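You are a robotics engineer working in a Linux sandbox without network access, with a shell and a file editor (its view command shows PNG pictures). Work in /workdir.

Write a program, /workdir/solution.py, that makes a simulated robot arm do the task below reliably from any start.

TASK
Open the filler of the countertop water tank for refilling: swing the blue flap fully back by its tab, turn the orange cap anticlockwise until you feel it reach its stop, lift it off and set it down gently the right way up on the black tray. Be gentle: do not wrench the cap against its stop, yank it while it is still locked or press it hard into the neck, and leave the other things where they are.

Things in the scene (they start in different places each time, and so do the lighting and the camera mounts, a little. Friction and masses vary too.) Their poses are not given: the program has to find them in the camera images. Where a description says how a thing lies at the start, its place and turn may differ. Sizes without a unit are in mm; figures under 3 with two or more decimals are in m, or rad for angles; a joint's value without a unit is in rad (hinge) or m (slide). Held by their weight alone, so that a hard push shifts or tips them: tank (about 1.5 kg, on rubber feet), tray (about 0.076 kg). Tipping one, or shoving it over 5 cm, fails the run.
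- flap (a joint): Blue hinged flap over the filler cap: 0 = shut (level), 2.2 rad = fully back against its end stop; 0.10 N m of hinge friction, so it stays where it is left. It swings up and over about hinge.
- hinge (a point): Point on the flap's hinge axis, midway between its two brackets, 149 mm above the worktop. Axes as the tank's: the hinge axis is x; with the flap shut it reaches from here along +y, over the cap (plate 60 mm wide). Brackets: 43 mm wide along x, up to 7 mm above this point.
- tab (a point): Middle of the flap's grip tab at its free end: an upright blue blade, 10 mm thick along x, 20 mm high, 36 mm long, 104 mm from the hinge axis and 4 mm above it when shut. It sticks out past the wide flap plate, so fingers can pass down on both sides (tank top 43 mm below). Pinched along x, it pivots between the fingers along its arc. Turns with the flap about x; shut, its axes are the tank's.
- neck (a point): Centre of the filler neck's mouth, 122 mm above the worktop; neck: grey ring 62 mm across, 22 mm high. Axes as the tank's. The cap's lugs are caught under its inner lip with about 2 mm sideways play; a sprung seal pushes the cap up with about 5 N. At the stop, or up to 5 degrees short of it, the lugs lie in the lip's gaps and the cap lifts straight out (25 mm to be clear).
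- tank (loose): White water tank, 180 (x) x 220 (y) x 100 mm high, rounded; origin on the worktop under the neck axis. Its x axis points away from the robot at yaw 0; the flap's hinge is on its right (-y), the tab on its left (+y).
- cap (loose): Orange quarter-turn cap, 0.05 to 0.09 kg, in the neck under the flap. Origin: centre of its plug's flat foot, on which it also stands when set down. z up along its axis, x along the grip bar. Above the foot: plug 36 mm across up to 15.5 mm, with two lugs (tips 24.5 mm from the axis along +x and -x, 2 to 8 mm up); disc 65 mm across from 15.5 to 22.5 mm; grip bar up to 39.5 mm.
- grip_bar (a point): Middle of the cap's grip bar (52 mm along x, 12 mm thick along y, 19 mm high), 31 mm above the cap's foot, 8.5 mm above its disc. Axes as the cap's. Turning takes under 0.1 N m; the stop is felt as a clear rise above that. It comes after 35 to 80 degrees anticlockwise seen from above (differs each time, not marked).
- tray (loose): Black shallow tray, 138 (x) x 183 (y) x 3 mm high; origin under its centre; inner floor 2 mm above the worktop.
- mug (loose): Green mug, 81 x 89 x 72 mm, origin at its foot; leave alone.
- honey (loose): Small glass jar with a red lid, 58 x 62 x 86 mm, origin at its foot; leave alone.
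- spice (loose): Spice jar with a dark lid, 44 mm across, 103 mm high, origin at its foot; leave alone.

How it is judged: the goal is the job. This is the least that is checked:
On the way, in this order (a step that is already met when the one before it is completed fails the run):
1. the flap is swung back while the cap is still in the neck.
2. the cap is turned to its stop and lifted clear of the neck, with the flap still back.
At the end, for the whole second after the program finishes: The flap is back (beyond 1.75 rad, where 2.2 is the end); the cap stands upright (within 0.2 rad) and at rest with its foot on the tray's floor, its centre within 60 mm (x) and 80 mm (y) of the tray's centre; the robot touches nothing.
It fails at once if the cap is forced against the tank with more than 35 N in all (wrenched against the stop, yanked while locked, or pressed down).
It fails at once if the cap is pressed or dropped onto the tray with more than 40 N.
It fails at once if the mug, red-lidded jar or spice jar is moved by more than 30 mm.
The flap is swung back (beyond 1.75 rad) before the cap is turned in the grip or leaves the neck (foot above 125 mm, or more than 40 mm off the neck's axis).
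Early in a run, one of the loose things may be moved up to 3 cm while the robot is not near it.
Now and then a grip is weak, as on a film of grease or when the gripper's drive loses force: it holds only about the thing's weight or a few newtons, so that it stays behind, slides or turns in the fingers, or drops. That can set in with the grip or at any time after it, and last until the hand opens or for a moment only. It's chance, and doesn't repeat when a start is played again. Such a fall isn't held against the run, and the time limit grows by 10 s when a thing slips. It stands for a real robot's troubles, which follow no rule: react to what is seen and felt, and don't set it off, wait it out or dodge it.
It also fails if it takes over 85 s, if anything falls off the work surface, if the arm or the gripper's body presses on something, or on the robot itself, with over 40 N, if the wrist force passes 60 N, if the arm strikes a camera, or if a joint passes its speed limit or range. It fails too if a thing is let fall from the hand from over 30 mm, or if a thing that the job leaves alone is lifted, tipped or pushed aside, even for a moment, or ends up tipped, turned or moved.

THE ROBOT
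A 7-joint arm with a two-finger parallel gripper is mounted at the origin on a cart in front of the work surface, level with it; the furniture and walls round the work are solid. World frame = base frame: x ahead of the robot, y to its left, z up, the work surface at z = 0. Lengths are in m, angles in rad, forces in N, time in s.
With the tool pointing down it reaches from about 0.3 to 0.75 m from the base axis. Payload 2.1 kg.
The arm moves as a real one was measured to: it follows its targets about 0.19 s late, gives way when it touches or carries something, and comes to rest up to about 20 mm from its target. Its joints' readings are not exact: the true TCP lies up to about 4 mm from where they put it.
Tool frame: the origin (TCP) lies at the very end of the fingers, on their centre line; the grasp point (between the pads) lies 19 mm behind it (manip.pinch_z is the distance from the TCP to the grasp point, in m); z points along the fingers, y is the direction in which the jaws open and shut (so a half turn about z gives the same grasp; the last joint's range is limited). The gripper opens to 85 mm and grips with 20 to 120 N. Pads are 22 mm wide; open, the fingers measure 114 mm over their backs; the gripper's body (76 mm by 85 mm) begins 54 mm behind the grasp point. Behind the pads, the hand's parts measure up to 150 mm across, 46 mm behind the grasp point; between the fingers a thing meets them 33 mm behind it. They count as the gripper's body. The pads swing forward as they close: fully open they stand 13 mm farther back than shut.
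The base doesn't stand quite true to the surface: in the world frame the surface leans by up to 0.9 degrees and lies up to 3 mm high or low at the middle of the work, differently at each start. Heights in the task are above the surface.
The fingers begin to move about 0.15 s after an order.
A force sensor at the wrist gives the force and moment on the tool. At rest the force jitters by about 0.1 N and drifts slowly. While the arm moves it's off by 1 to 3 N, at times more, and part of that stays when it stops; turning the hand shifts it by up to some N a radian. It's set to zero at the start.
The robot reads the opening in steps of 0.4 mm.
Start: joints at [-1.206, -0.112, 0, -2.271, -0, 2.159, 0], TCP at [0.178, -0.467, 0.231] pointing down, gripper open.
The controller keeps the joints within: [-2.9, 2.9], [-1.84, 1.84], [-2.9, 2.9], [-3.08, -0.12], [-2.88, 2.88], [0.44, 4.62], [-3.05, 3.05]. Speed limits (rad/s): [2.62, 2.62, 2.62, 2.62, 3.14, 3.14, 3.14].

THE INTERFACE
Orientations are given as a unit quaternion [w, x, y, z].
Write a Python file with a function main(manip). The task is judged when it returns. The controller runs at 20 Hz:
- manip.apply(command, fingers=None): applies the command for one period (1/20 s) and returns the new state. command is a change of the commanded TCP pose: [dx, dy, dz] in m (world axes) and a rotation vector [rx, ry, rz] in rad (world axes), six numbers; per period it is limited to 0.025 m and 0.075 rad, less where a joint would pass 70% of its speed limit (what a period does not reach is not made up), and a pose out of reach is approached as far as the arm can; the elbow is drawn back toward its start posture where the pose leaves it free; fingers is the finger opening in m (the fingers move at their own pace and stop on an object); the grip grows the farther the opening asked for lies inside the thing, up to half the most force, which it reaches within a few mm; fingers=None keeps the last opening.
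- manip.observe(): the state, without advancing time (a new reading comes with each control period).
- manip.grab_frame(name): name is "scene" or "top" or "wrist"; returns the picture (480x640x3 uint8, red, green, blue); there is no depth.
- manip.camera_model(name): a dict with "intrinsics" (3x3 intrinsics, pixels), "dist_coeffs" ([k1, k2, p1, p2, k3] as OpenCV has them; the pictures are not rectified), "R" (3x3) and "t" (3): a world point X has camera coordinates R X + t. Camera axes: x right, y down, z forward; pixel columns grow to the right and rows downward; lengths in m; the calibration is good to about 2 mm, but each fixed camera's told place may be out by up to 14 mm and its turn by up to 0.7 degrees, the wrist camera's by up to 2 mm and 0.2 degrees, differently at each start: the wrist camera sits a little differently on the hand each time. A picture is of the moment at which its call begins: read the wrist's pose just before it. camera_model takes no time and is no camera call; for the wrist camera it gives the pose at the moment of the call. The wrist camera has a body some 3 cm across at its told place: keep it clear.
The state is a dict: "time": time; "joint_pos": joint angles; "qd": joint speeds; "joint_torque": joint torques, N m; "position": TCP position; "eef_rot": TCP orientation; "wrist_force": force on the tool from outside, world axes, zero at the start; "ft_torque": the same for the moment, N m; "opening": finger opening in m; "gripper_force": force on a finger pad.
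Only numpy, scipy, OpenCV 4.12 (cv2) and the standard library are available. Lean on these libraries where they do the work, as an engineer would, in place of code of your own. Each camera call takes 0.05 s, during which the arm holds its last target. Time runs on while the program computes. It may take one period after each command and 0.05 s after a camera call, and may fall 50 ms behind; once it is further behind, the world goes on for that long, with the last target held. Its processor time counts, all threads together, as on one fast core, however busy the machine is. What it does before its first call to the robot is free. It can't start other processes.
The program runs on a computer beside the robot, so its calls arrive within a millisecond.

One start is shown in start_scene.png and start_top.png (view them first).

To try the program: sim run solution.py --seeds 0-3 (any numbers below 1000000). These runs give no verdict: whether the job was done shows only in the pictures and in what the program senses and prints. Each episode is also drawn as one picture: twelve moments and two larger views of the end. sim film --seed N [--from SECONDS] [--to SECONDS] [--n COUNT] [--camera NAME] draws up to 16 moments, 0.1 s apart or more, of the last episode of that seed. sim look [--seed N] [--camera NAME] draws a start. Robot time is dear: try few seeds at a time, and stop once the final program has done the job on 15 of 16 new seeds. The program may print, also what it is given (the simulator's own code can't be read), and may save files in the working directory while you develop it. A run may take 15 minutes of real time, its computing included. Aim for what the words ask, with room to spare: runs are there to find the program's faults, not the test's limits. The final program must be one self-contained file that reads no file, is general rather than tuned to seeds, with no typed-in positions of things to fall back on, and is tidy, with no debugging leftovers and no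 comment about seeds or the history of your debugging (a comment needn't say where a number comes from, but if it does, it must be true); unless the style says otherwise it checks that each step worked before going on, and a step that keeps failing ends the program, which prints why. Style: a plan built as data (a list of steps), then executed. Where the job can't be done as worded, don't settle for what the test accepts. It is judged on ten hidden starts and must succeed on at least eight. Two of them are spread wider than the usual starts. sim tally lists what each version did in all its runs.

View /workdir/start_scene.png

View /workdir/start_top.png

```bash
cd /workdir; ls -la; sim --help; sim run --help; sim look --help; sim film --help; nproc; python3 -V
```

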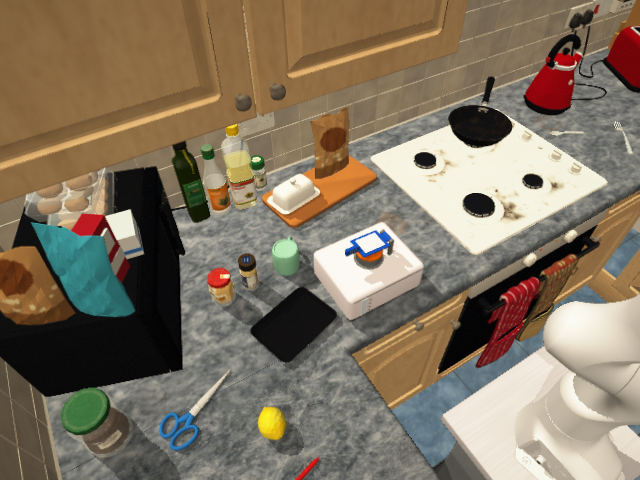

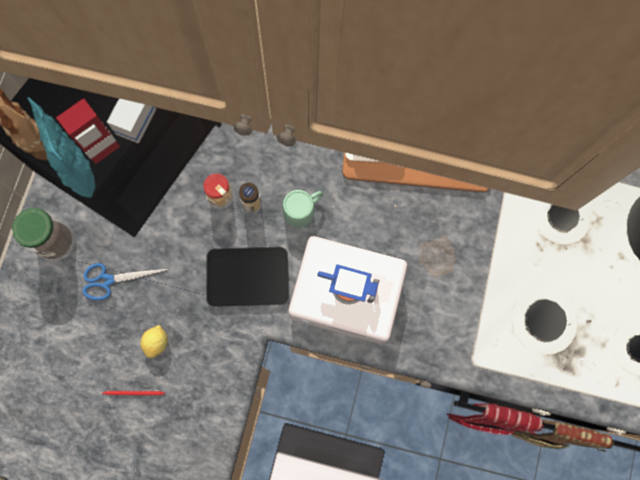

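```text
total 872
drwxr-xr-x  3 agent agent   4096 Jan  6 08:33 .
drwxr-xr-x 23 root  root    4096 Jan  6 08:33 ..
drwxr-xr-x  2 agent agent   4096 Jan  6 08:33 pics
-rw-r--r--  1 agent agent 468573 Jan  1  1970 start_scene.png
-rw-r--r--  1 agent agent 408891 Jan  1  1970 start_top.png
usage: sim [-h] {run,look,film,tally} ...

positional arguments:
  {run,look,film,tally}

options:
  -h, --help            show this help message and exit
usage: sim run [-h] [--seeds SEEDS] [--film] program

positional arguments:
  program

options:
  -h, --help     show this help message and exit
  --seeds SEEDS
  --film
usage: sim look [-h] [--seed SEED] [--camera CAMERA]

options:
  -h, --help       show this help message and exit
  --seed SEED
  --camera CAMERA
usage: sim film [-h] [--seed SEED] [--from START] [--to STOP] [--n N]
                [--camera CAMERA]

options:
  -h, --help       show this help message and exit
  --seed SEED
  --from START
  --to STOP
  --n N
  --camera CAMERA
4
Python 3.13.15
```

```bash
cd /workdir; for s in 1 2 3 4 5 6; do sim look --seed $s --camera top; done; sim look --seed 1 --camera wrist; sim look --seed 1; ls pics; python3 -c "import cv2,scipy,matplotlib"
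```

```text
picture: /workdir/pics/look_1.png
picture: /workdir/pics/look_2.png
picture: /workdir/pics/look_3.png
picture: /workdir/pics/look_4.png
picture: /workdir/pics/look_5.png
picture: /workdir/pics/look_6.png
picture: /workdir/pics/look_7.png
picture: /workdir/pics/look_8.png
look_1.png
look_2.png
look_3.png
look_4.png
look_5.png
look_6.png
look_7.png
look_8.png
Traceback (most recent call last):
  File "<string>", line 1, in <module>
    import cv2,scipy,matplotlib
ModuleNotFoundError: No module named 'matplotlib'
```

```bash
cd /workdir; python3 -c "
import cv2,numpy as np
im=[cv2.imread(f'pics/look_{i}.png') for i in range(1,9)]
print([i.shape for i in im])
im=[cv2.resize(i,(640,480)) for i in im]
cv2.imwrite('m.png',np.vstack([np.hstack(im[:3]),np.hstack(im[3:6]),np.hstack([im[6],im[7],im[7]*0])]))"
```

View /workdir/m.png

```text
[(480, 640, 3), (480, 640, 3), (480, 640, 3), (480, 640, 3), (480, 640, 3), (480, 640, 3), (480, 640, 3), (480, 640, 3)]
```

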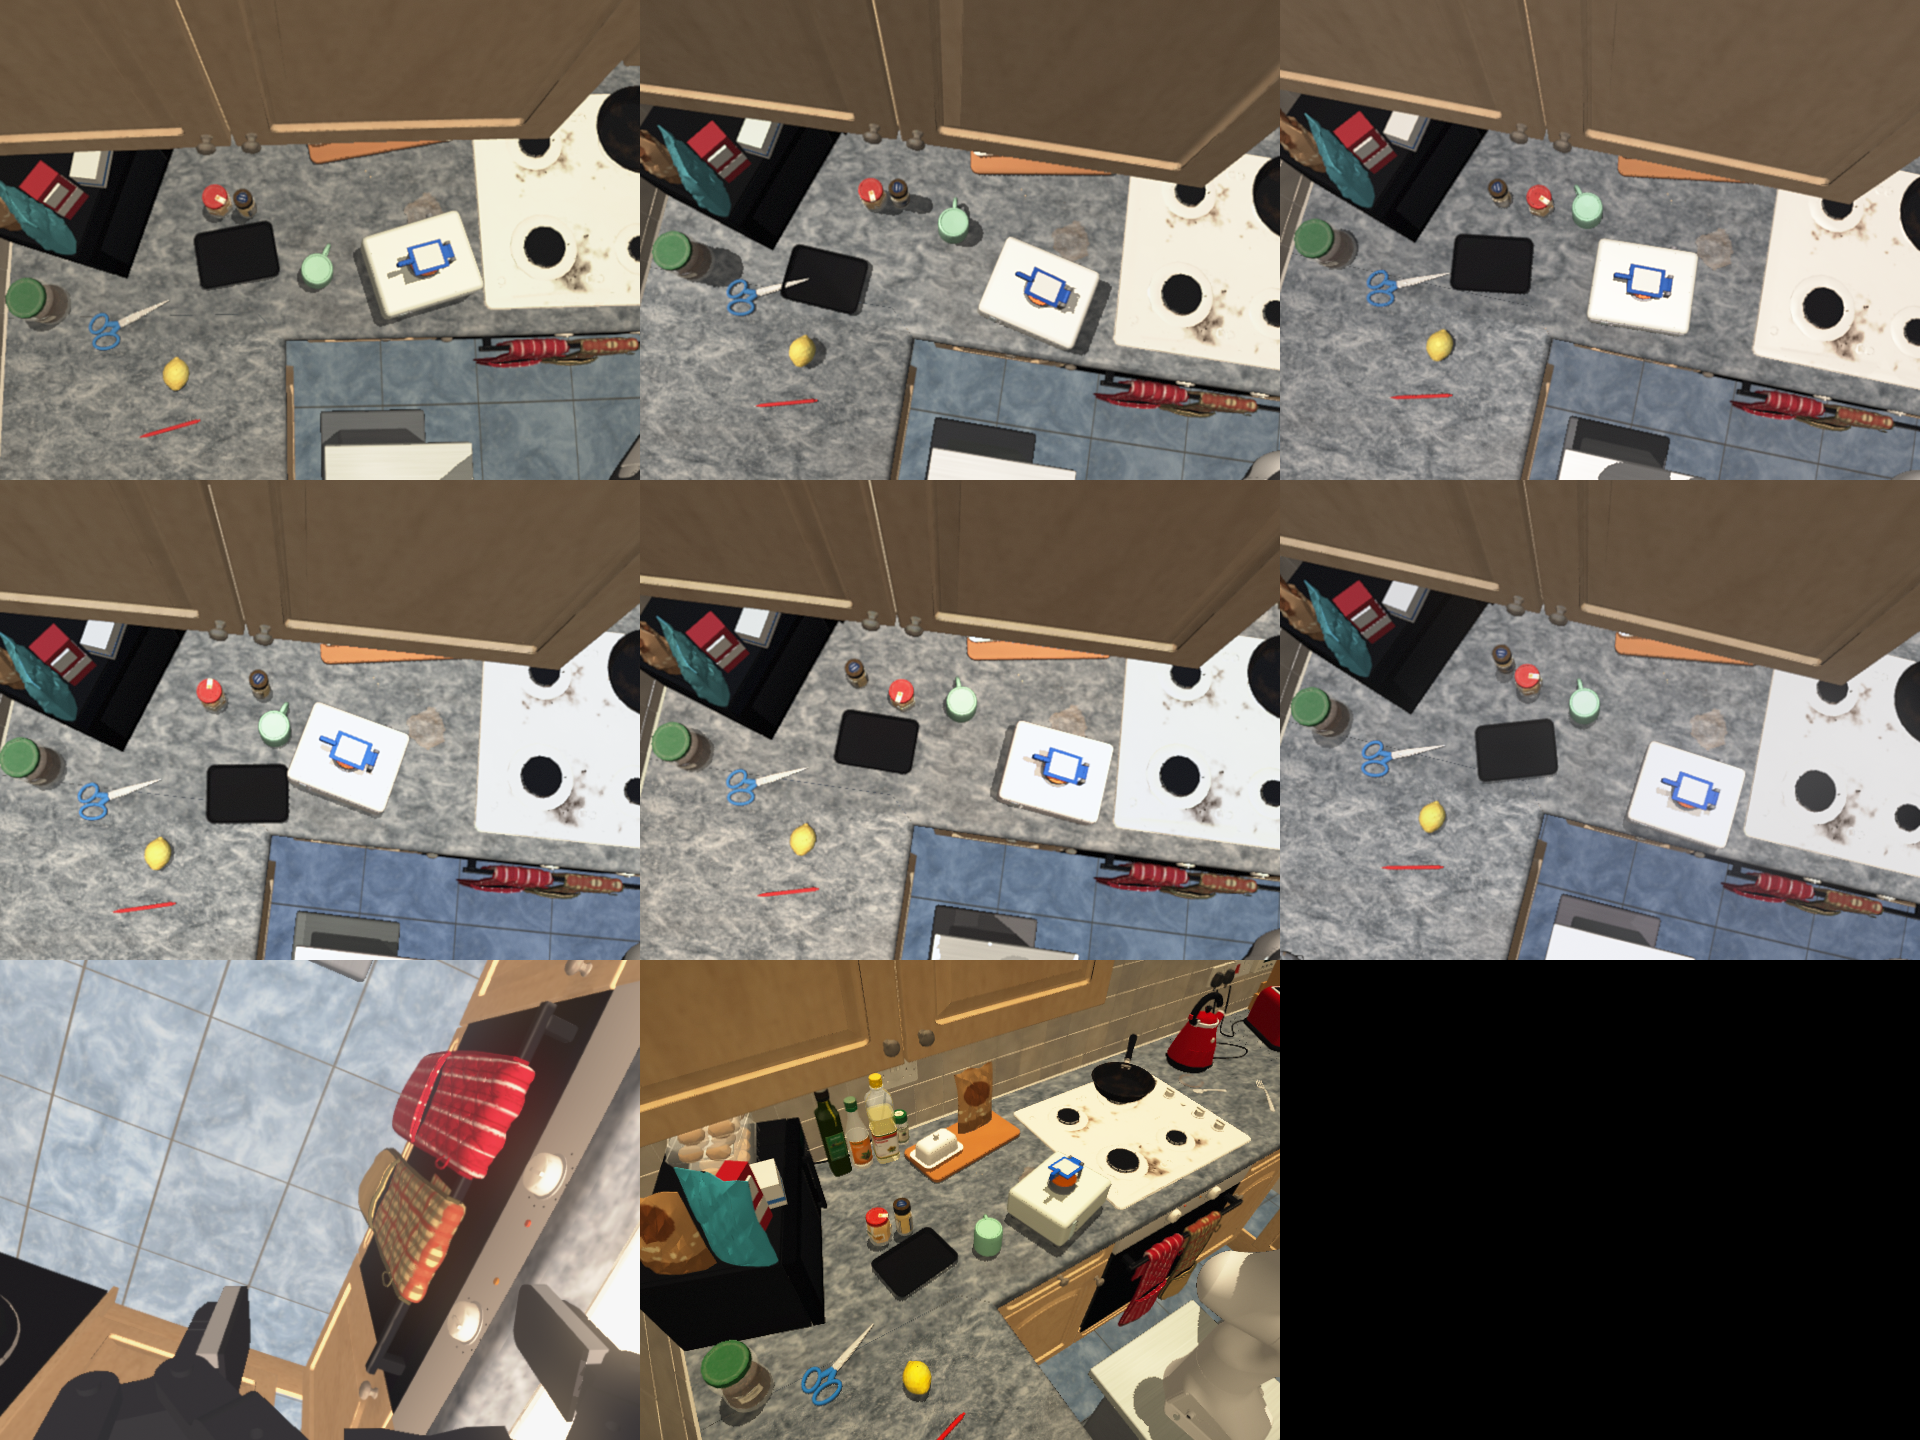

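```bash
cd /workdir; mkdir -p d; cat > probe.py <<'E'
import numpy as np, cv2, pickle
def main(manip):
    np.set_printoptions(precision=4,suppress=True)
    s=manip.observe(); print(s, manip.pinch_z, [a for a in dir(manip) if a[0]!='_'])
    out={}
    for n in ['scene','top','wrist']:
        m=manip.camera_model(n); print(n,m); print('pos',-np.array(m['R']).T@np.array(m['t']))
        out[n]=(m,manip.grab_frame(n))
    out['s']=s
    pickle.dump(out,open('d/probe.pkl','wb'))
E
sim run probe.py --seeds 1; ls d pics
```

```text
seed 1: ran (1.45 s)
  peaks (forces smoothed over 0.04 s; joint_speed as a share of its limit): {'wrist_N': 0.07, 'joint_speed': 0.0}
  printed:
    {'time': 0.0, 'joint_pos': array([-1.206 , -0.1023,  0.    , -2.2699,  0.    ,  2.1593, -0.    ]), 'qd': array([-0.0013, -0.0001,  0.0016,  0.0014,  0.0011,  0.0015,  0.0002]), 'joint_torque': array([  0.2978, -28.0149,   0.29  ,  23.6427,   0.6934,   2.625 ,
            -0.0522]), 'position': array([ 0.1782, -0.4666,  0.2271]), 'eef_rot': array([-0.0023,  0.8236, -0.5671, -0.0034]), 'wrist_force': array([0., 0., 0.]), 'ft_torque': array([ 0.0031, -0.0072,  0.0021]), 'gripper_force': 0.0, 'opening': 0.085428} 0.0187 ['IKError', 'apply', 'camera_model', 'grab_frame', 'observe', 'pinch_z']
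    scene {'intrinsics': array([[452.6677,   0.    , 318.3556],
           [  0.    , 452.6677, 241.2517],
           [  0.    ,   0.    ,   1.    ]]), 'dist_coeffs': array([-0.0375,  0.    ,  0.    ,  0.    ,  0.    ]), 'R': array([[-0.5118, -0.8591, -0.001 ],
           [-0.6427,  0.3837, -0.6632],
           [ 0.5701, -0.3388, -0.7485]]), 't': array([0.4931, 0.3861, 0.8993])}
    pos [-0.0121  0.5801  0.9296]
    top {'intrinsics': array([[628.2472,   0.    , 306.5419],
           [  0.    , 628.2472, 247.6477],
           [  0.    ,   0.    ,   1.    ]]), 'dist_coeffs': array([-0.0829,  0.    ,  0.    ,  0.    ,  0.    ]), 'R': array([[-0.0193, -0.999 , -0.0412],
           [-0.9844,  0.0262, -0.1739],
           [ 0.1748,  0.0372, -0.9839]]), 't': array([0.2182, 0.5623, 1.3193])}
    pos [0.3271 0.1542 1.4049]
    wrist {'intrinsics': array([[463.1135,   0.    , 321.6888],
           [  0.    , 463.1135, 239.8161],
           [  0.    ,   0.    ,   1.    ]]), 'dist_coeffs': array([-0.0691,  0.    ,  0.    ,  0.    ,  0.    ]), 'R': array([[ 0.9345,  0.356 ,  0.0001],
           [ 0.3406, -0.8939,  0.2914],
           [ 0.1038, -0.2723, -0.9566]]), 't': array([ 0.0201, -0.5134,  0.2308])}
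    pos [ 0.1321 -0.4033  0.3704]
1 run
d:
probe.pkl

pics:
look_1.png
look_2.png
look_3.png
look_4.png
look_5.png
look_6.png
look_7.png
look_8.png
```

```bash
cd /workdir; cat > probe.py <<'E'
import numpy as np, cv2, pickle
from scipy.spatial.transform import Rotation as Rot
def rot(s): q=s['eef_rot']; return Rot.from_quat([q[1],q[2],q[3],q[0]])
def down(yaw): return Rot.from_euler('z',yaw)*Rot.from_euler('x',np.pi)
def bp(m,uv,z):
    n=cv2.undistortPoints(np.array(uv,float).reshape(-1,1,2),m['intrinsics'],m['dist_coeffs']).reshape(-1,2)
    d=np.c_[n,np.ones(len(n))]@m['R']; c=-m['R'].T@m['t']
    return c+d*((z-c[2])/d[:,2])[:,None]
def main(manip):
    np.set_printoptions(precision=4,suppress=True)
    s=manip.observe(); log=[]; shots=[]
    m=manip.camera_model('top')
    p=bp(m,[[428,257],[399,265],[452,252],[236,255]],.15); print(p, bp(m,[[236,255]],0))
    c=p[0]; d=p[1]-p[2]; yaw=np.arctan2(d[1],d[0])-np.pi/2; print(yaw)
    cp=s['position'].copy(); cr=rot(s)
    def go(p,r,T,hold=1.0):
        nonlocal cp,cr
        n=int(T*20); dp=p-cp; dr=(r*cr.inv()).as_rotvec(); u0=0
        for i in range(n+int(hold*20)):
            x=min(1,(i+1)/n); u=x**3*(10-15*x+6*x*x)
            s=manip.apply(np.r_[dp,dr]*(u-u0)); u0=u
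            log.append((s,cp+dp*u,(Rot.from_rotvec(dr*u)*cr).as_quat()))
        cp=p.copy(); cr=r
        print(s['time'],'err',s['position']-p,(rot(s)*r.inv()).as_rotvec(),s['wrist_force'],s['ft_torque'],s['joint_pos'])
    def shot():
        m=manip.camera_model('wrist'); s=manip.observe(); shots.append((m,manip.grab_frame('wrist'),s))
    R=down(yaw-np.pi/2); ey=d/np.linalg.norm(d); ex=np.cross(ey,[0,0,1])
    go(np.r_[c[:2],.28]-.04*ey,R,2.5); shot()
    go(np.r_[c[:2],.22]-.02*ey,R,1); shot()
    go(np.r_[c[:2],.22]+.06*ey,R,1); shot()
    go(np.r_[c[:2],.20]+.0*ey-.06*ex,R,1); shot()
    go(np.r_[c[:2],.20]+.0*ey+.04*ex,R,1); shot()
    go(np.r_[c[:2],.20]+.03*ex,down(yaw),2); shot()
    for k in range(5): go(cp+[0,0.002,0],cr,.1,.5)
    for k in range(5): go(cp+[0,0,-0.002],cr,.1,.5)
    pickle.dump((log,shots),open('d/probe2.pkl','wb'))
    cv2.imwrite('m.png',np.vstack([np.hstack([x[1] for x in shots[:3]]),np.hstack([x[1] for x in shots[3:]])])[:,:,::-1])
E
sim run probe.py --seeds 1
```

View /workdir/m.png

```text
seed 1: ran (22.1 s)
  peaks (forces smoothed over 0.04 s; joint_speed as a share of its limit): {'wrist_N': 1.01, 'joint_speed': 0.46}
  printed:
    [[ 0.5244 -0.0428  0.15  ]
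     [ 0.5097  0.0162  0.15  ]
     [ 0.5333 -0.0918  0.15  ]
     [ 0.5387  0.3457  0.15  ]] [[0.564  0.3686 0.    ]]
    0.21571579997745838
    3.5 err [ 0.0009 -0.0002 -0.0023] [-0.0007 -0.018   0.0175] [-0.222   0.2793 -0.0381] [0.0062 0.0137 0.0025] [-0.4864 -0.0537  0.3275 -2.0807  0.022   2.0477  1.1684]
    5.55 err [-0.0006  0.0006  0.0005] [0.0087 0.019  0.0164] [-0.2177 -0.0215  0.1932] [ 0.0017 -0.0378  0.0038] [-0.2971  0.0069  0.1783 -2.1561  0.0059  2.1429  1.2166]
    7.6 err [ 0.0032 -0.0003 -0.0018] [-0.0005  0.0266  0.0181] [-0.0353  0.0184  0.1282] [ 0.0103 -0.0515 -0.0062] [-0.1131 -0.034   0.1421 -2.2101  0.0058  2.1498  1.3626]
    9.65 err [ 0.0033  0.0014 -0.0019] [ 0.0008  0.0269 -0.0158] [-0.1171 -0.1257  0.008 ] [ 0.0073 -0.0492 -0.0043] [-0.1279 -0.1302  0.0134 -2.3781 -0.0004  2.2211  1.2565]
    11.7 err [ 0.0016 -0.0009 -0.0039] [ 0.002  -0.0152  0.0171] [-0.2739 -0.2942  0.0168] [ 0.0149  0.0042 -0.0066] [-0.094   0.1097  0.0314 -2.1004 -0.0005  2.2251  1.2755]
    14.75 err [ 0.011  -0.0009 -0.0041] [-0.0003 -0.0144 -0.0135] [ 0.5525  2.1113 -0.0162] [0.0268 0.0818 0.0415] [-0.105   0.1097  0.0396 -2.101  -0.0048  2.2251 -0.265 ]
    15.4 err [ 0.0109 -0.0024 -0.0042] [-0.0003 -0.0143 -0.0125] [0.7303 2.3349 0.0377] [0.034  0.0809 0.038 ] [-0.1041  0.1097  0.0396 -2.1012 -0.0048  2.2251 -0.2651]
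    16.0 err [ 0.011  -0.0018 -0.0043] [-0.0002 -0.0141 -0.0079] [ 0.3042  2.1316 -0.163 ] [0.0309 0.0814 0.0403] [-0.0995  0.1097  0.0396 -2.1014 -0.0048  2.2251 -0.2651]
    16.6 err [ 0.0111 -0.0014 -0.0044] [-0.0002 -0.0139 -0.0037] [ 0.4234  2.1932 -0.0975] [0.0266 0.0905 0.0357] [-0.0953  0.1097  0.0396 -2.1016 -0.0048  2.2251 -0.2651]
    17.2 err [ 0.0111 -0.0015 -0.0044] [-0.0004 -0.0138 -0.0003] [ 0.5548  2.1309 -0.02  ] [0.0301 0.0865 0.0409] [-0.0897  0.1097  0.0374 -2.1017 -0.0048  2.2251 -0.2651]
    17.8 err [ 0.0112 -0.0017 -0.0045] [-0.0007 -0.0136  0.003 ] [ 0.1768  2.3213 -0.0545] [0.031  0.0891 0.0386] [-0.0838  0.1097  0.0348 -2.1018 -0.0048  2.2251 -0.2651]
    18.4 err [ 0.0098 -0.0018 -0.0038] [-0.0009 -0.0106  0.0027] [ 0.8008  2.1173 -0.0409] [0.029  0.0866 0.0359] [-0.0807  0.1097  0.0313 -2.1048 -0.0048  2.2251 -0.2651]
    19.0 err [ 0.0085 -0.0018 -0.0031] [-0.001  -0.0077  0.0027] [ 0.614   2.1895 -0.0204] [0.0239 0.0771 0.0394] [-0.078   0.1097  0.0286 -2.1077 -0.0048  2.2251 -0.2651]
    19.6 err [ 0.0073 -0.0018 -0.0024] [-0.0011 -0.0049  0.0026] [0.6963 2.2024 0.1696] [0.0219 0.0694 0.0323] [-0.0759  0.1097  0.0264 -2.1105 -0.0048  2.2251 -0.2651]
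    20.2 err [ 0.006  -0.0018 -0.0016] [-0.0012 -0.002   0.0026] [0.5102 2.3033 0.3032] [0.0284 0.0696 0.0481] [-0.0741  0.1097  0.0247 -2.1133 -0.0048  2.2251 -0.2651]
    20.8 err [ 0.0048 -0.0018 -0.0009] [-0.0012  0.0008  0.0026] [0.6443 2.0348 0.0308] [0.021  0.0635 0.0215] [-0.0728  0.1097  0.0233 -2.1161 -0.0048  2.2251 -0.2651]
seed 1 drawn, picture: /workdir/pics/film_2_1.png
1 run
```

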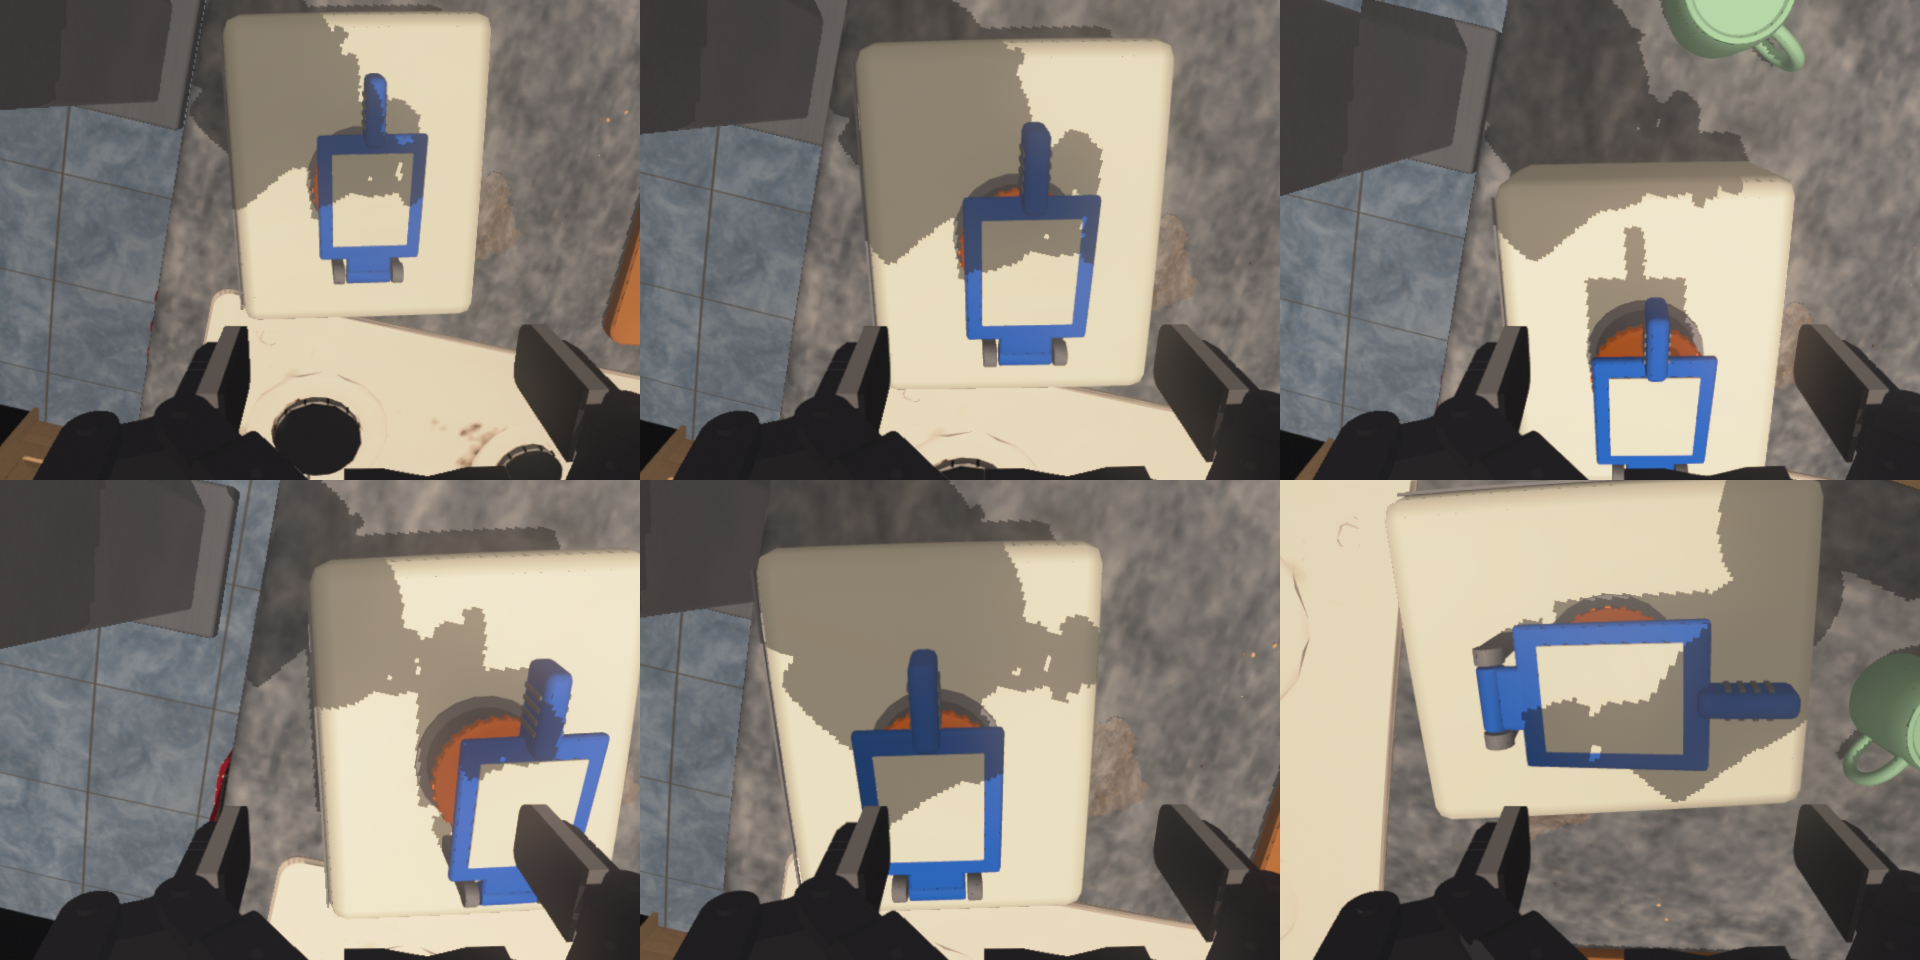

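```bash
cd /workdir; cat > an.py <<'E'
import numpy as np, cv2, pickle
from scipy.spatial.transform import Rotation as Rot
from scipy.optimize import least_squares
from probe import *
np.set_printoptions(precision=4,suppress=True,linewidth=200)
log,shots=pickle.load(open('d/probe2.pkl','rb'))
def proj(m,X): return cv2.projectPoints(np.array(X,float).reshape(-1,3),cv2.Rodrigues(m['R'])[0],m['t'],m['intrinsics'],m['dist_coeffs'])[0].reshape(-1,2)
obs=[]
for m,im,s in shots:
    R=rot(s).as_matrix(); print('cam in tool',R.T@(-m['R'].T@m['t']-s['position']),(m['R']@R).ravel())
    hsv=cv2.cvtColor(im,cv2.COLOR_RGB2HSV)
    print(hsv[300,340],hsv[140,350],hsv[240,325],hsv[200,80])
    b=cv2.inRange(hsv,(100,110,30),(125,255,255))
    cs,h=cv2.findContours(b,cv2.RETR_CCOMP,cv2.CHAIN_APPROX_NONE)
    hs=[c for c,k in zip(cs,h[0]) if k[3]>=0 and cv2.contourArea(c)>2000]
    if hs:
        q=cv2.approxPolyDP(hs[0],6,True).reshape(-1,2); 
        P=bp(m,q,.15); c=P.mean(0); o=np.argsort(np.arctan2(*(P-c)[:,1::-1].T)); print(q[o].ravel()); 
        if len(q)==4: obs.append((m,q[o]))
def tri(ob):
    r=least_squares(lambda X:np.concatenate([proj(m,X)[0]-u for m,u in ob]),[.5,0,.15]); return r.x,r.fun
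C=[]
for k in range(4):
    X,f=tri([(m,q[k]) for m,q in obs]); print(X,f); C.append(X)
C=np.array(C); print(np.linalg.norm(C-np.roll(C,1,0),axis=1))
c=C.mean(0); ex=C[1]-C[0]+C[2]-C[3]; ex[2]=0; ex/=np.linalg.norm(ex); ey=np.cross([0,0,1],ex); print(c,ex)
g=np.mgrid[-.05:.05:.00025,-.07:.09:.00025].transpose(1,2,0)
out=[]
for i in (1,5):
  m,im,s=shots[i]
  X=c+g[...,:1]*ex+g[...,1:]*ey; uv=proj(m,X).reshape(g.shape).astype(np.float32)
  w=cv2.remap(im,uv,None,1)
  w[::40]=w[::40]//2; w[:,::40]=w[:,::40]//2; w[200]=w[:,280]=(255,0,0); out.append(w)
cv2.imwrite('m.png',cv2.resize(np.vstack(out),None,fx=1.5,fy=1.5)[:,:,::-1])
for s,p,q in log[50:110:2]: print(round(s['time'],2),p,s['position']-p,(rot(s)*Rot.from_quat(q).inv()).as_rotvec(),s['wrist_force'],s['ft_torque'])
d=pickle.load(open('d/probe.pkl','rb'))
for a,b in (((206,145),(252,88)),((252,143),(286,78))): print(tri([(d['top'][0],a),(d['scene'][0],b)]))
E
python3 an.py
```

View /workdir/m.png

View /workdir/pics/film_2_1.png

```text
cam in tool [-0.0768  0.0205 -0.1427] [ 0.0008 -1.     -0.0001  0.9542  0.0007 -0.2993  0.2993  0.0002  0.9542]
[ 22  49 229] [111 111 103] [111 144 179] [107  15 117]
cam in tool [-0.0768  0.0205 -0.1427] [ 0.0008 -1.     -0.0001  0.9542  0.0008 -0.2993  0.2993  0.0002  0.9542]
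[110 161 184] [ 19  54 141] [113  96 101] [103  19 122]
cam in tool [-0.0768  0.0205 -0.1427] [ 0.0008 -1.     -0.0001  0.9542  0.0007 -0.2993  0.2993  0.0002  0.9542]
[ 19  57 153] [12 30 85] [ 21  37 240] [15 21 97]
[331 456 413 454 419 376 328 378]
cam in tool [-0.0768  0.0205 -0.1427] [ 0.0008 -1.     -0.0001  0.9542  0.0007 -0.2993  0.2993  0.0002  0.9542]
[ 22  38 239] [ 19  53 153] [ 19  57 214] [17 19 92]
cam in tool [-0.0768  0.0205 -0.1427] [ 0.0008 -1.     -0.0001  0.9542  0.0007 -0.2993  0.2993  0.0002  0.9542]
[ 18  54 142] [ 19  53 145] [ 10 185 153] [103  29 122]
cam in tool [-0.0768  0.0205 -0.1427] [ 0.0008 -1.     -0.0001  0.9542  0.0008 -0.2993  0.2993  0.0002  0.9542]
[ 22  50 228] [  5 102 138] [ 19  55 139] [ 21  49 228]
[ 0.5234 -0.0946  0.1595] [ 0. -0.]
[ 0.5653 -0.0808  0.1615] [0. 0.]
[ 0.5502 -0.0276  0.1711] [-0. -0.]
[ 0.5088 -0.0406  0.169 ] [ 0. -0.]
[0.0567 0.0441 0.0561 0.0435]
[ 0.5369 -0.0609  0.1653] [0.9518 0.3066 0.    ]
2.55 [ 0.533  -0.0819  0.28  ] [-0.0003  0.0009 -0.0032] [-0.0031 -0.0187  0.0193] [-0.0108  0.4218 -0.1641] [ 0.0448 -0.0133 -0.0007]
2.65 [ 0.533  -0.0819  0.28  ] [ 0.0009  0.0009 -0.0031] [-0.0017 -0.018   0.0186] [-0.1059  0.3266  0.2811] [ 0.0308 -0.0092 -0.0047]
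2.75 [ 0.533  -0.0819  0.28  ] [ 0.0011  0.0001 -0.003 ] [-0.001  -0.0177  0.0177] [-0.0422 -0.1937  0.2012] [ 0.0077  0.0076 -0.0018]
2.85 [ 0.533  -0.0819  0.28  ] [ 0.001  -0.0005 -0.0027] [-0.0009 -0.0177  0.0172] [-0.0036 -0.0127  0.1669] [ 0.0115  0.011  -0.0007]
2.95 [ 0.533  -0.0819  0.28  ] [ 0.0009 -0.0006 -0.0026] [-0.0008 -0.0178  0.0172] [-0.2673  0.0236 -0.1303] [ 0.0108  0.0155 -0.0038]
3.05 [ 0.533  -0.0819  0.28  ] [ 0.0009 -0.0005 -0.0024] [-0.0008 -0.0179  0.0173] [-0.2739 -0.0614 -0.0108] [ 0.0102  0.0036 -0.0023]
3.15 [ 0.533  -0.0819  0.28  ] [ 0.0009 -0.0003 -0.0023] [-0.0009 -0.018   0.0175] [-0.1209  0.0665  0.1902] [ 0.0181  0.0135 -0.0088]
3.25 [ 0.533  -0.0819  0.28  ] [ 0.0009 -0.0002 -0.0022] [-0.0009 -0.018   0.0175] [ 0.047   0.2042 -0.0923] [ 0.0208  0.014  -0.0094]
3.35 [ 0.533  -0.0819  0.28  ] [ 0.0009 -0.0002 -0.0022] [-0.0009 -0.018   0.0176] [-0.279  -0.3468  0.2792] [ 0.004   0.0136 -0.0006]
3.45 [ 0.533  -0.0819  0.28  ] [ 0.0009 -0.0002 -0.0022] [-0.0008 -0.018   0.0176] [-0.3952  0.3665  0.0526] [0.0104 0.0055 0.004 ]
3.6 [ 0.533  -0.0819  0.2799] [ 0.0009 -0.0002 -0.0022] [-0.0006 -0.0179  0.0176] [-0.1786  0.0901 -0.2502] [0.0142 0.0155 0.0018]
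3.7 [ 0.5328 -0.0814  0.2784] [ 0.001  -0.0007 -0.0007] [-0.0005 -0.0178  0.0176] [-0.2118 -0.0862 -0.0198] [ 0.006   0.0108 -0.0104]
3.8 [ 0.5325 -0.0799  0.2738] [ 0.0013 -0.002   0.0037] [-0.0004 -0.0175  0.0176] [-0.0007  0.0149  0.1433] [0.0053 0.0106 0.0043]
3.9 [ 0.532  -0.0773  0.2659] [ 0.0019 -0.0039  0.0106] [ 0.0003 -0.0157  0.0174] [-0.744   0.0026  0.2671] [-0.009   0.013  -0.0019]
4.0 [ 0.5312 -0.074   0.2556] [ 0.0026 -0.0056  0.0181] [ 0.002  -0.0107  0.0172] [-0.3833  0.0302  0.245 ] [-0.008  -0.002  -0.0026]
4.1 [ 0.5304 -0.0703  0.2444] [ 0.002  -0.0064  0.0234] [0.0048 0.0001 0.0169] [-0.5705 -0.1077  0.3094] [-0.02    0.0014 -0.0007]
4.2 [ 0.5297 -0.067   0.2341] [ 0.0015 -0.0061  0.0246] [0.0067 0.0086 0.0168] [-0.2794 -0.5172  0.4903] [-0.0074 -0.0133 -0.0072]
4.3 [ 0.5291 -0.0644  0.2262] [ 0.0015 -0.0048  0.0212] [0.0076 0.0118 0.0168] [ 0.4489  0.0972 -0.001 ] [ 0.0031 -0.0397  0.0039]
4.4 [ 0.5288 -0.0629  0.2216] [ 0.0011 -0.0027  0.0146] [0.0082 0.0144 0.017 ] [-0.3517  0.3041  0.7347] [ 0.0133 -0.0369  0.0061]
4.5 [ 0.5287 -0.0624  0.2201] [ 0.0003 -0.0005  0.0072] [0.0088 0.017  0.0173] [-0.0332  0.6413  0.2282] [ 0.0052 -0.0403  0.0008]
4.6 [ 0.5287 -0.0624  0.22  ] [-0.0003  0.001   0.0021] [0.0092 0.0189 0.0175] [ 0.3825 -0.0472 -0.3014] [ 0.0287 -0.0327 -0.0068]
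4.7 [ 0.5287 -0.0624  0.22  ] [-0.0007  0.0013  0.0005] [0.0093 0.0196 0.0174] [-0.4321 -0.1649 -0.3536] [ 0.0053 -0.0326 -0.0053]
4.8 [ 0.5287 -0.0624  0.22  ] [-0.0006  0.001   0.0005] [0.0092 0.0192 0.0169] [-0.0017  0.2414  0.2316] [-0.0041 -0.0347 -0.0029]
4.9 [ 0.5287 -0.0624  0.22  ] [-0.0006  0.0007  0.0005] [0.0091 0.019  0.0163] [-0.2728 -0.0938  0.3676] [-0.0068 -0.036   0.0002]
5.0 [ 0.5287 -0.0624  0.22  ] [-0.0006  0.0006  0.0005] [0.0091 0.0189 0.0161] [-0.2306 -0.3171  0.1456] [-0.002  -0.0343 -0.0072]
5.1 [ 0.5287 -0.0624  0.22  ] [-0.0006  0.0006  0.0005] [0.009  0.0189 0.0161] [-0.1726  0.2113 -0.2736] [-0.0007 -0.0396 -0.0075]
5.2 [ 0.5287 -0.0624  0.22  ] [-0.0006  0.0006  0.0005] [0.0089 0.0189 0.0163] [-0.1262  0.0477  0.023 ] [ 0.0059 -0.0409  0.0026]
5.3 [ 0.5287 -0.0624  0.22  ] [-0.0006  0.0006  0.0005] [0.0089 0.019  0.0164] [-0.0534 -0.1694  0.0832] [ 0.0001 -0.0324  0.0009]
5.4 [ 0.5287 -0.0624  0.22  ] [-0.0006  0.0006  0.0005] [0.0088 0.019  0.0164] [-0.167  -0.209   0.1744] [-0.0046 -0.0318  0.0075]
5.5 [ 0.5287 -0.0624  0.22  ] [-0.0006  0.0006  0.0005] [0.0087 0.019  0.0164] [-0.0797 -0.1964  0.149 ] [ 0.0118 -0.0426 -0.0079]
(array([0.6343, 0.3277, 0.541 ]), array([ 1.7649,  1.1858, -2.315 , -0.6358]))
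(array([0.6362, 0.2617, 0.539 ]), array([ 1.0593,  0.7761, -1.4861, -0.4093]))
```

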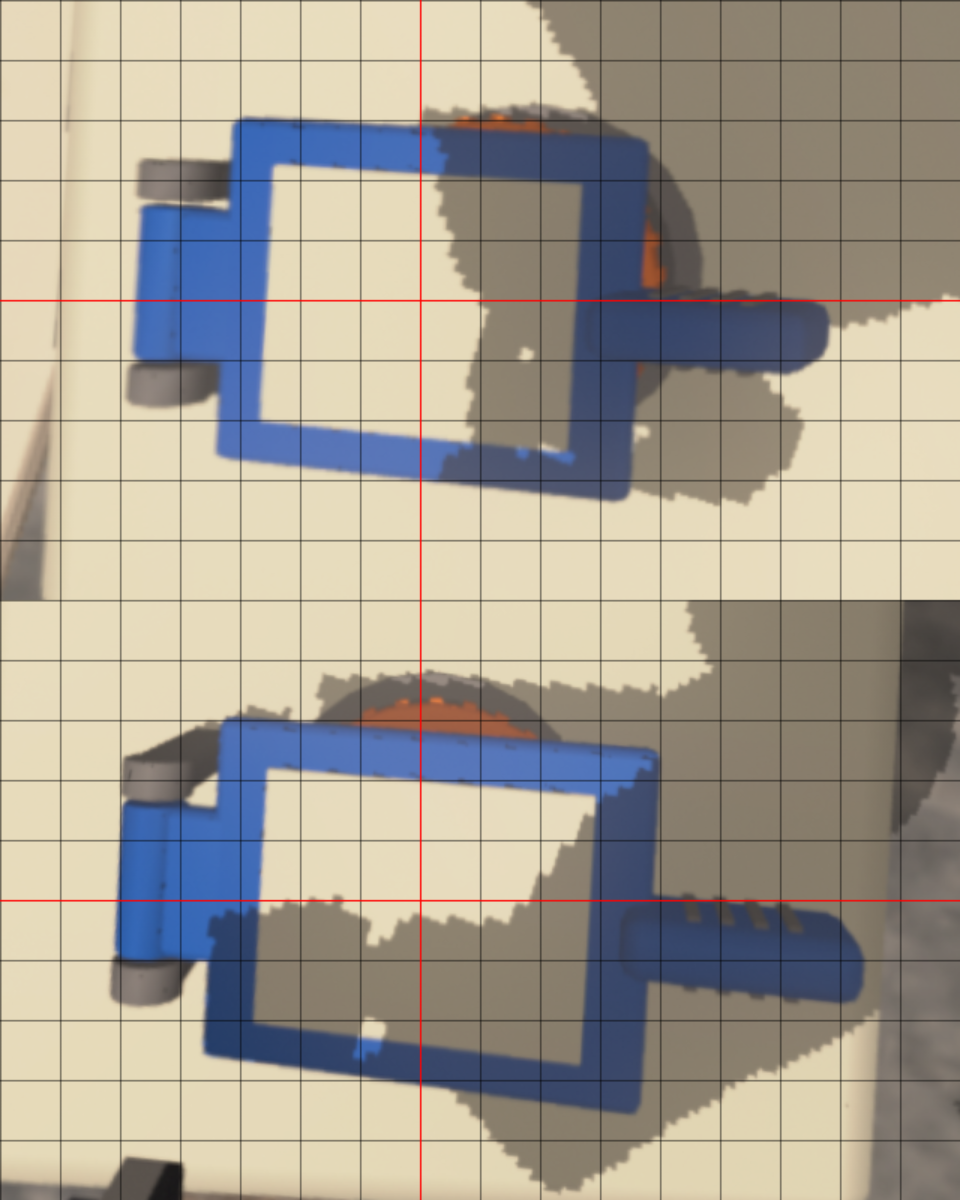

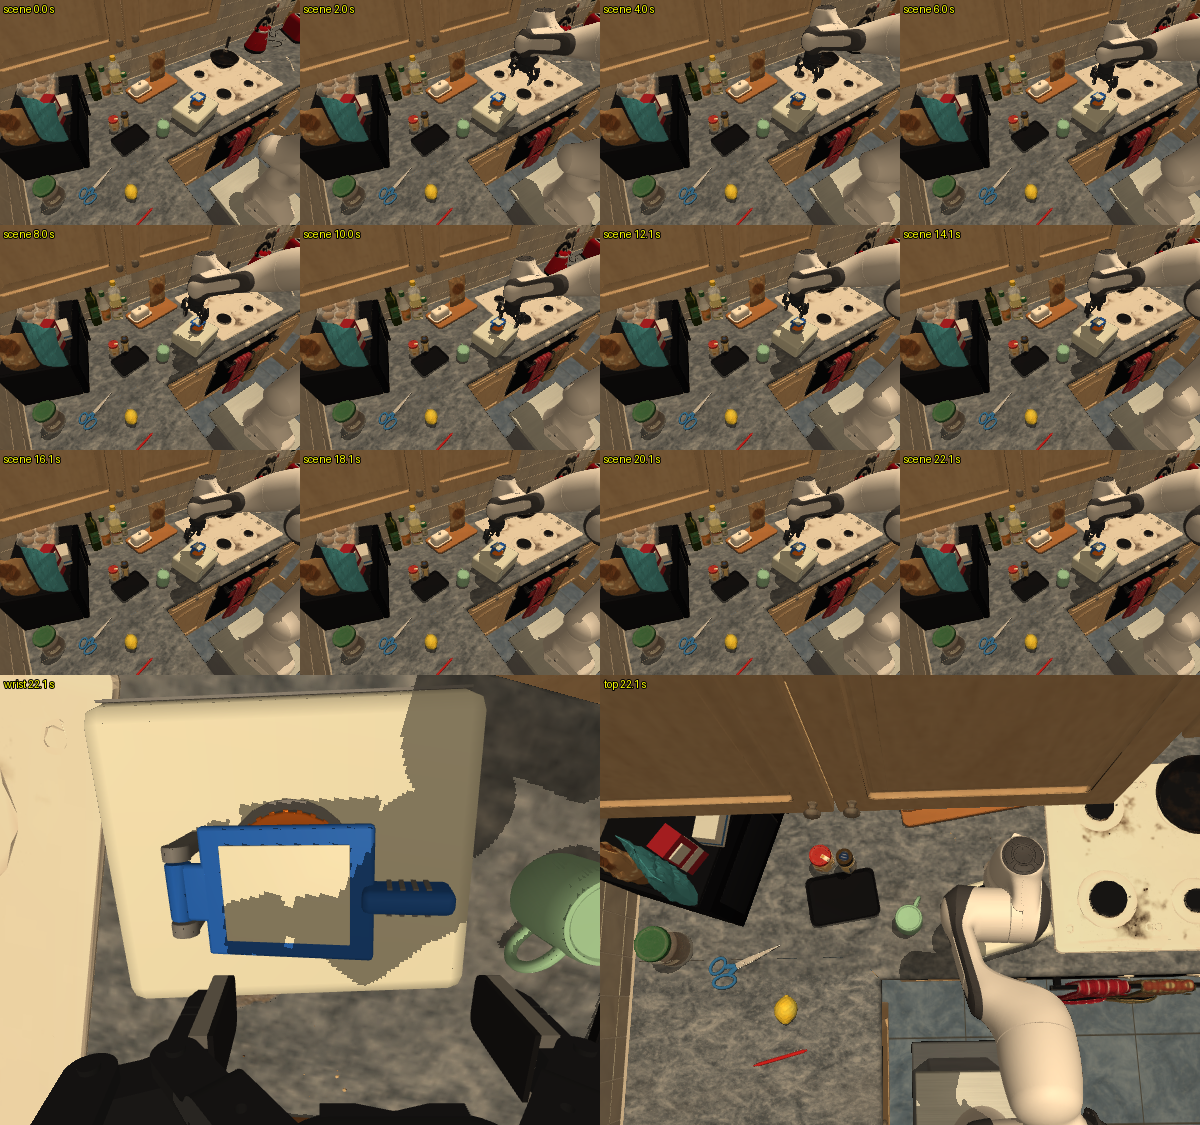

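```bash
cd /workdir; cat > an.py <<'E'
import numpy as np, cv2, pickle
from scipy.spatial.transform import Rotation as Rot
from scipy.optimize import least_squares
from probe import *
np.set_printoptions(precision=4,suppress=True,linewidth=200)
log,shots=pickle.load(open('d/probe2.pkl','rb'))
def proj(m,X): return cv2.projectPoints(np.array(X,float).reshape(-1,3),cv2.Rodrigues(m['R'])[0],m['t'],m['intrinsics'],m['dist_coeffs'])[0].reshape(-1,2)
obs=[];ms=[]
for m,im,s in shots:
    f=im.astype(float); ch=(f[...,2]-f[...,0])/(f[...,2]+f[...,0]+10); 
    b=(ch>.09).astype(np.uint8); ms.append(np.clip(ch*250+100,0,255))
    cs,h=cv2.findContours(b,cv2.RETR_CCOMP,cv2.CHAIN_APPROX_NONE)
    hs=[c for c,k in zip(cs,h[0]) if k[3]>=0 and cv2.contourArea(c)>4000]
    for c in hs:
        q=cv2.approxPolyDP(c,6,True).reshape(-1,2); 
        P=bp(m,q,.15); c=P.mean(0); o=np.argsort(np.arctan2(*(P-c)[:,1::-1].T)); print(q[o].ravel()); 
        if len(q)==4: obs.append((m,q[o]))
def tri(ob):
    r=least_squares(lambda X:np.concatenate([proj(m,X)[0]-u for m,u in ob]),[.5,0,.15]); return r.x,r.fun
C=[]
for k in range(4):
    X,f=tri([(m,q[k]) for m,q in obs]); print(X,f); C.append(X)
C=np.array(C); print(np.linalg.norm(C-np.roll(C,1,0),axis=1))
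c=C.mean(0); ex=C[1]-C[0]+C[2]-C[3]; ex[2]=0; ex/=np.linalg.norm(ex); ey=np.cross([0,0,1],ex); print(c,ex)
g=np.mgrid[-.05:.05:.00025,-.07:.09:.00025].transpose(1,2,0)
out=[]
for i in (0,1,3,5):
  m,im,s=shots[i]
  X=c+g[...,:1]*ex+g[...,1:]*ey; uv=proj(m,X).reshape(g.shape).astype(np.float32)
  w=cv2.remap(im,uv,None,1)
  w[::40]=w[::40]//2; w[:,::40]=w[:,::40]//2; w[200]=w[:,280]=(255,0,0); out.append(w)
cv2.imwrite('m.png',cv2.resize(np.vstack([np.hstack(out[:2]),np.hstack(out[2:])]),None,fx=1.5,fy=1.5)[:,:,::-1])
# FK
def fk(q):
    a=[0,0,0,.0825,-.0825,0,.088]; d=[.333,0,.316,0,.384,0,.107]; al=np.array([0,-1,1,1,-1,1,1])*np.pi/2
    T=np.eye(4)
    for i in range(7):
        A=np.eye(4); A[:3,:3]=(Rot.from_euler('x',al[i])*Rot.from_euler('z',q[i])).as_matrix(); A[:3,3]=[a[i],-np.sin(al[i])*d[i],np.cos(al[i])*d[i]]; T=T@A
    return T
for s,p,q in log[::90]:
    T=fk(s['joint_pos']); print(T[:3,:3].T@(s['position']-T[:3,3]),Rot.from_matrix(T[:3,:3].T@rot(s).as_matrix()).as_rotvec())
E
python3 an.py
```

View /workdir/m.png

```text
[333 247 407 244 412 152 331 155]
[342 326 433 322 441 218 341 221]
[330 455 411 455 420 377 330 377]
[256 165 265 271 402 275 403 163]
[ 0.5236 -0.0927  0.1619] [-0.9133 -2.1885  0.3957 -0.6529  2.1531  1.4489 -1.0564 -1.1938]
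[ 0.5661 -0.0818  0.161 ] [-0.8989 -1.3147 -0.5507  1.3572  2.6462  0.1038  0.1271 -1.0244]
[ 0.5521 -0.0289  0.1704] [ 0.2653 -0.8542  1.6332  0.5995  1.6983  1.0701  0.3373 -3.2726]
[ 0.5102 -0.0398  0.1702] [ 0.7147 -2.0559  1.3995 -0.6055  1.177   1.7857 -0.8282 -2.5768]
[0.0552 0.0438 0.0556 0.0433]
[ 0.538  -0.0608  0.1659] [0.9682 0.2503 0.    ]
[-0.     -0.      0.1734] [ 0.  0. -0.]
[-0.     -0.      0.1734] [ 0. -0. -0.]
[-0.      0.      0.1734] [ 0. -0. -0.]
[-0.     -0.      0.1734] [0. 0. 0.]
[-0.     -0.      0.1734] [0. 0. 0.]
```

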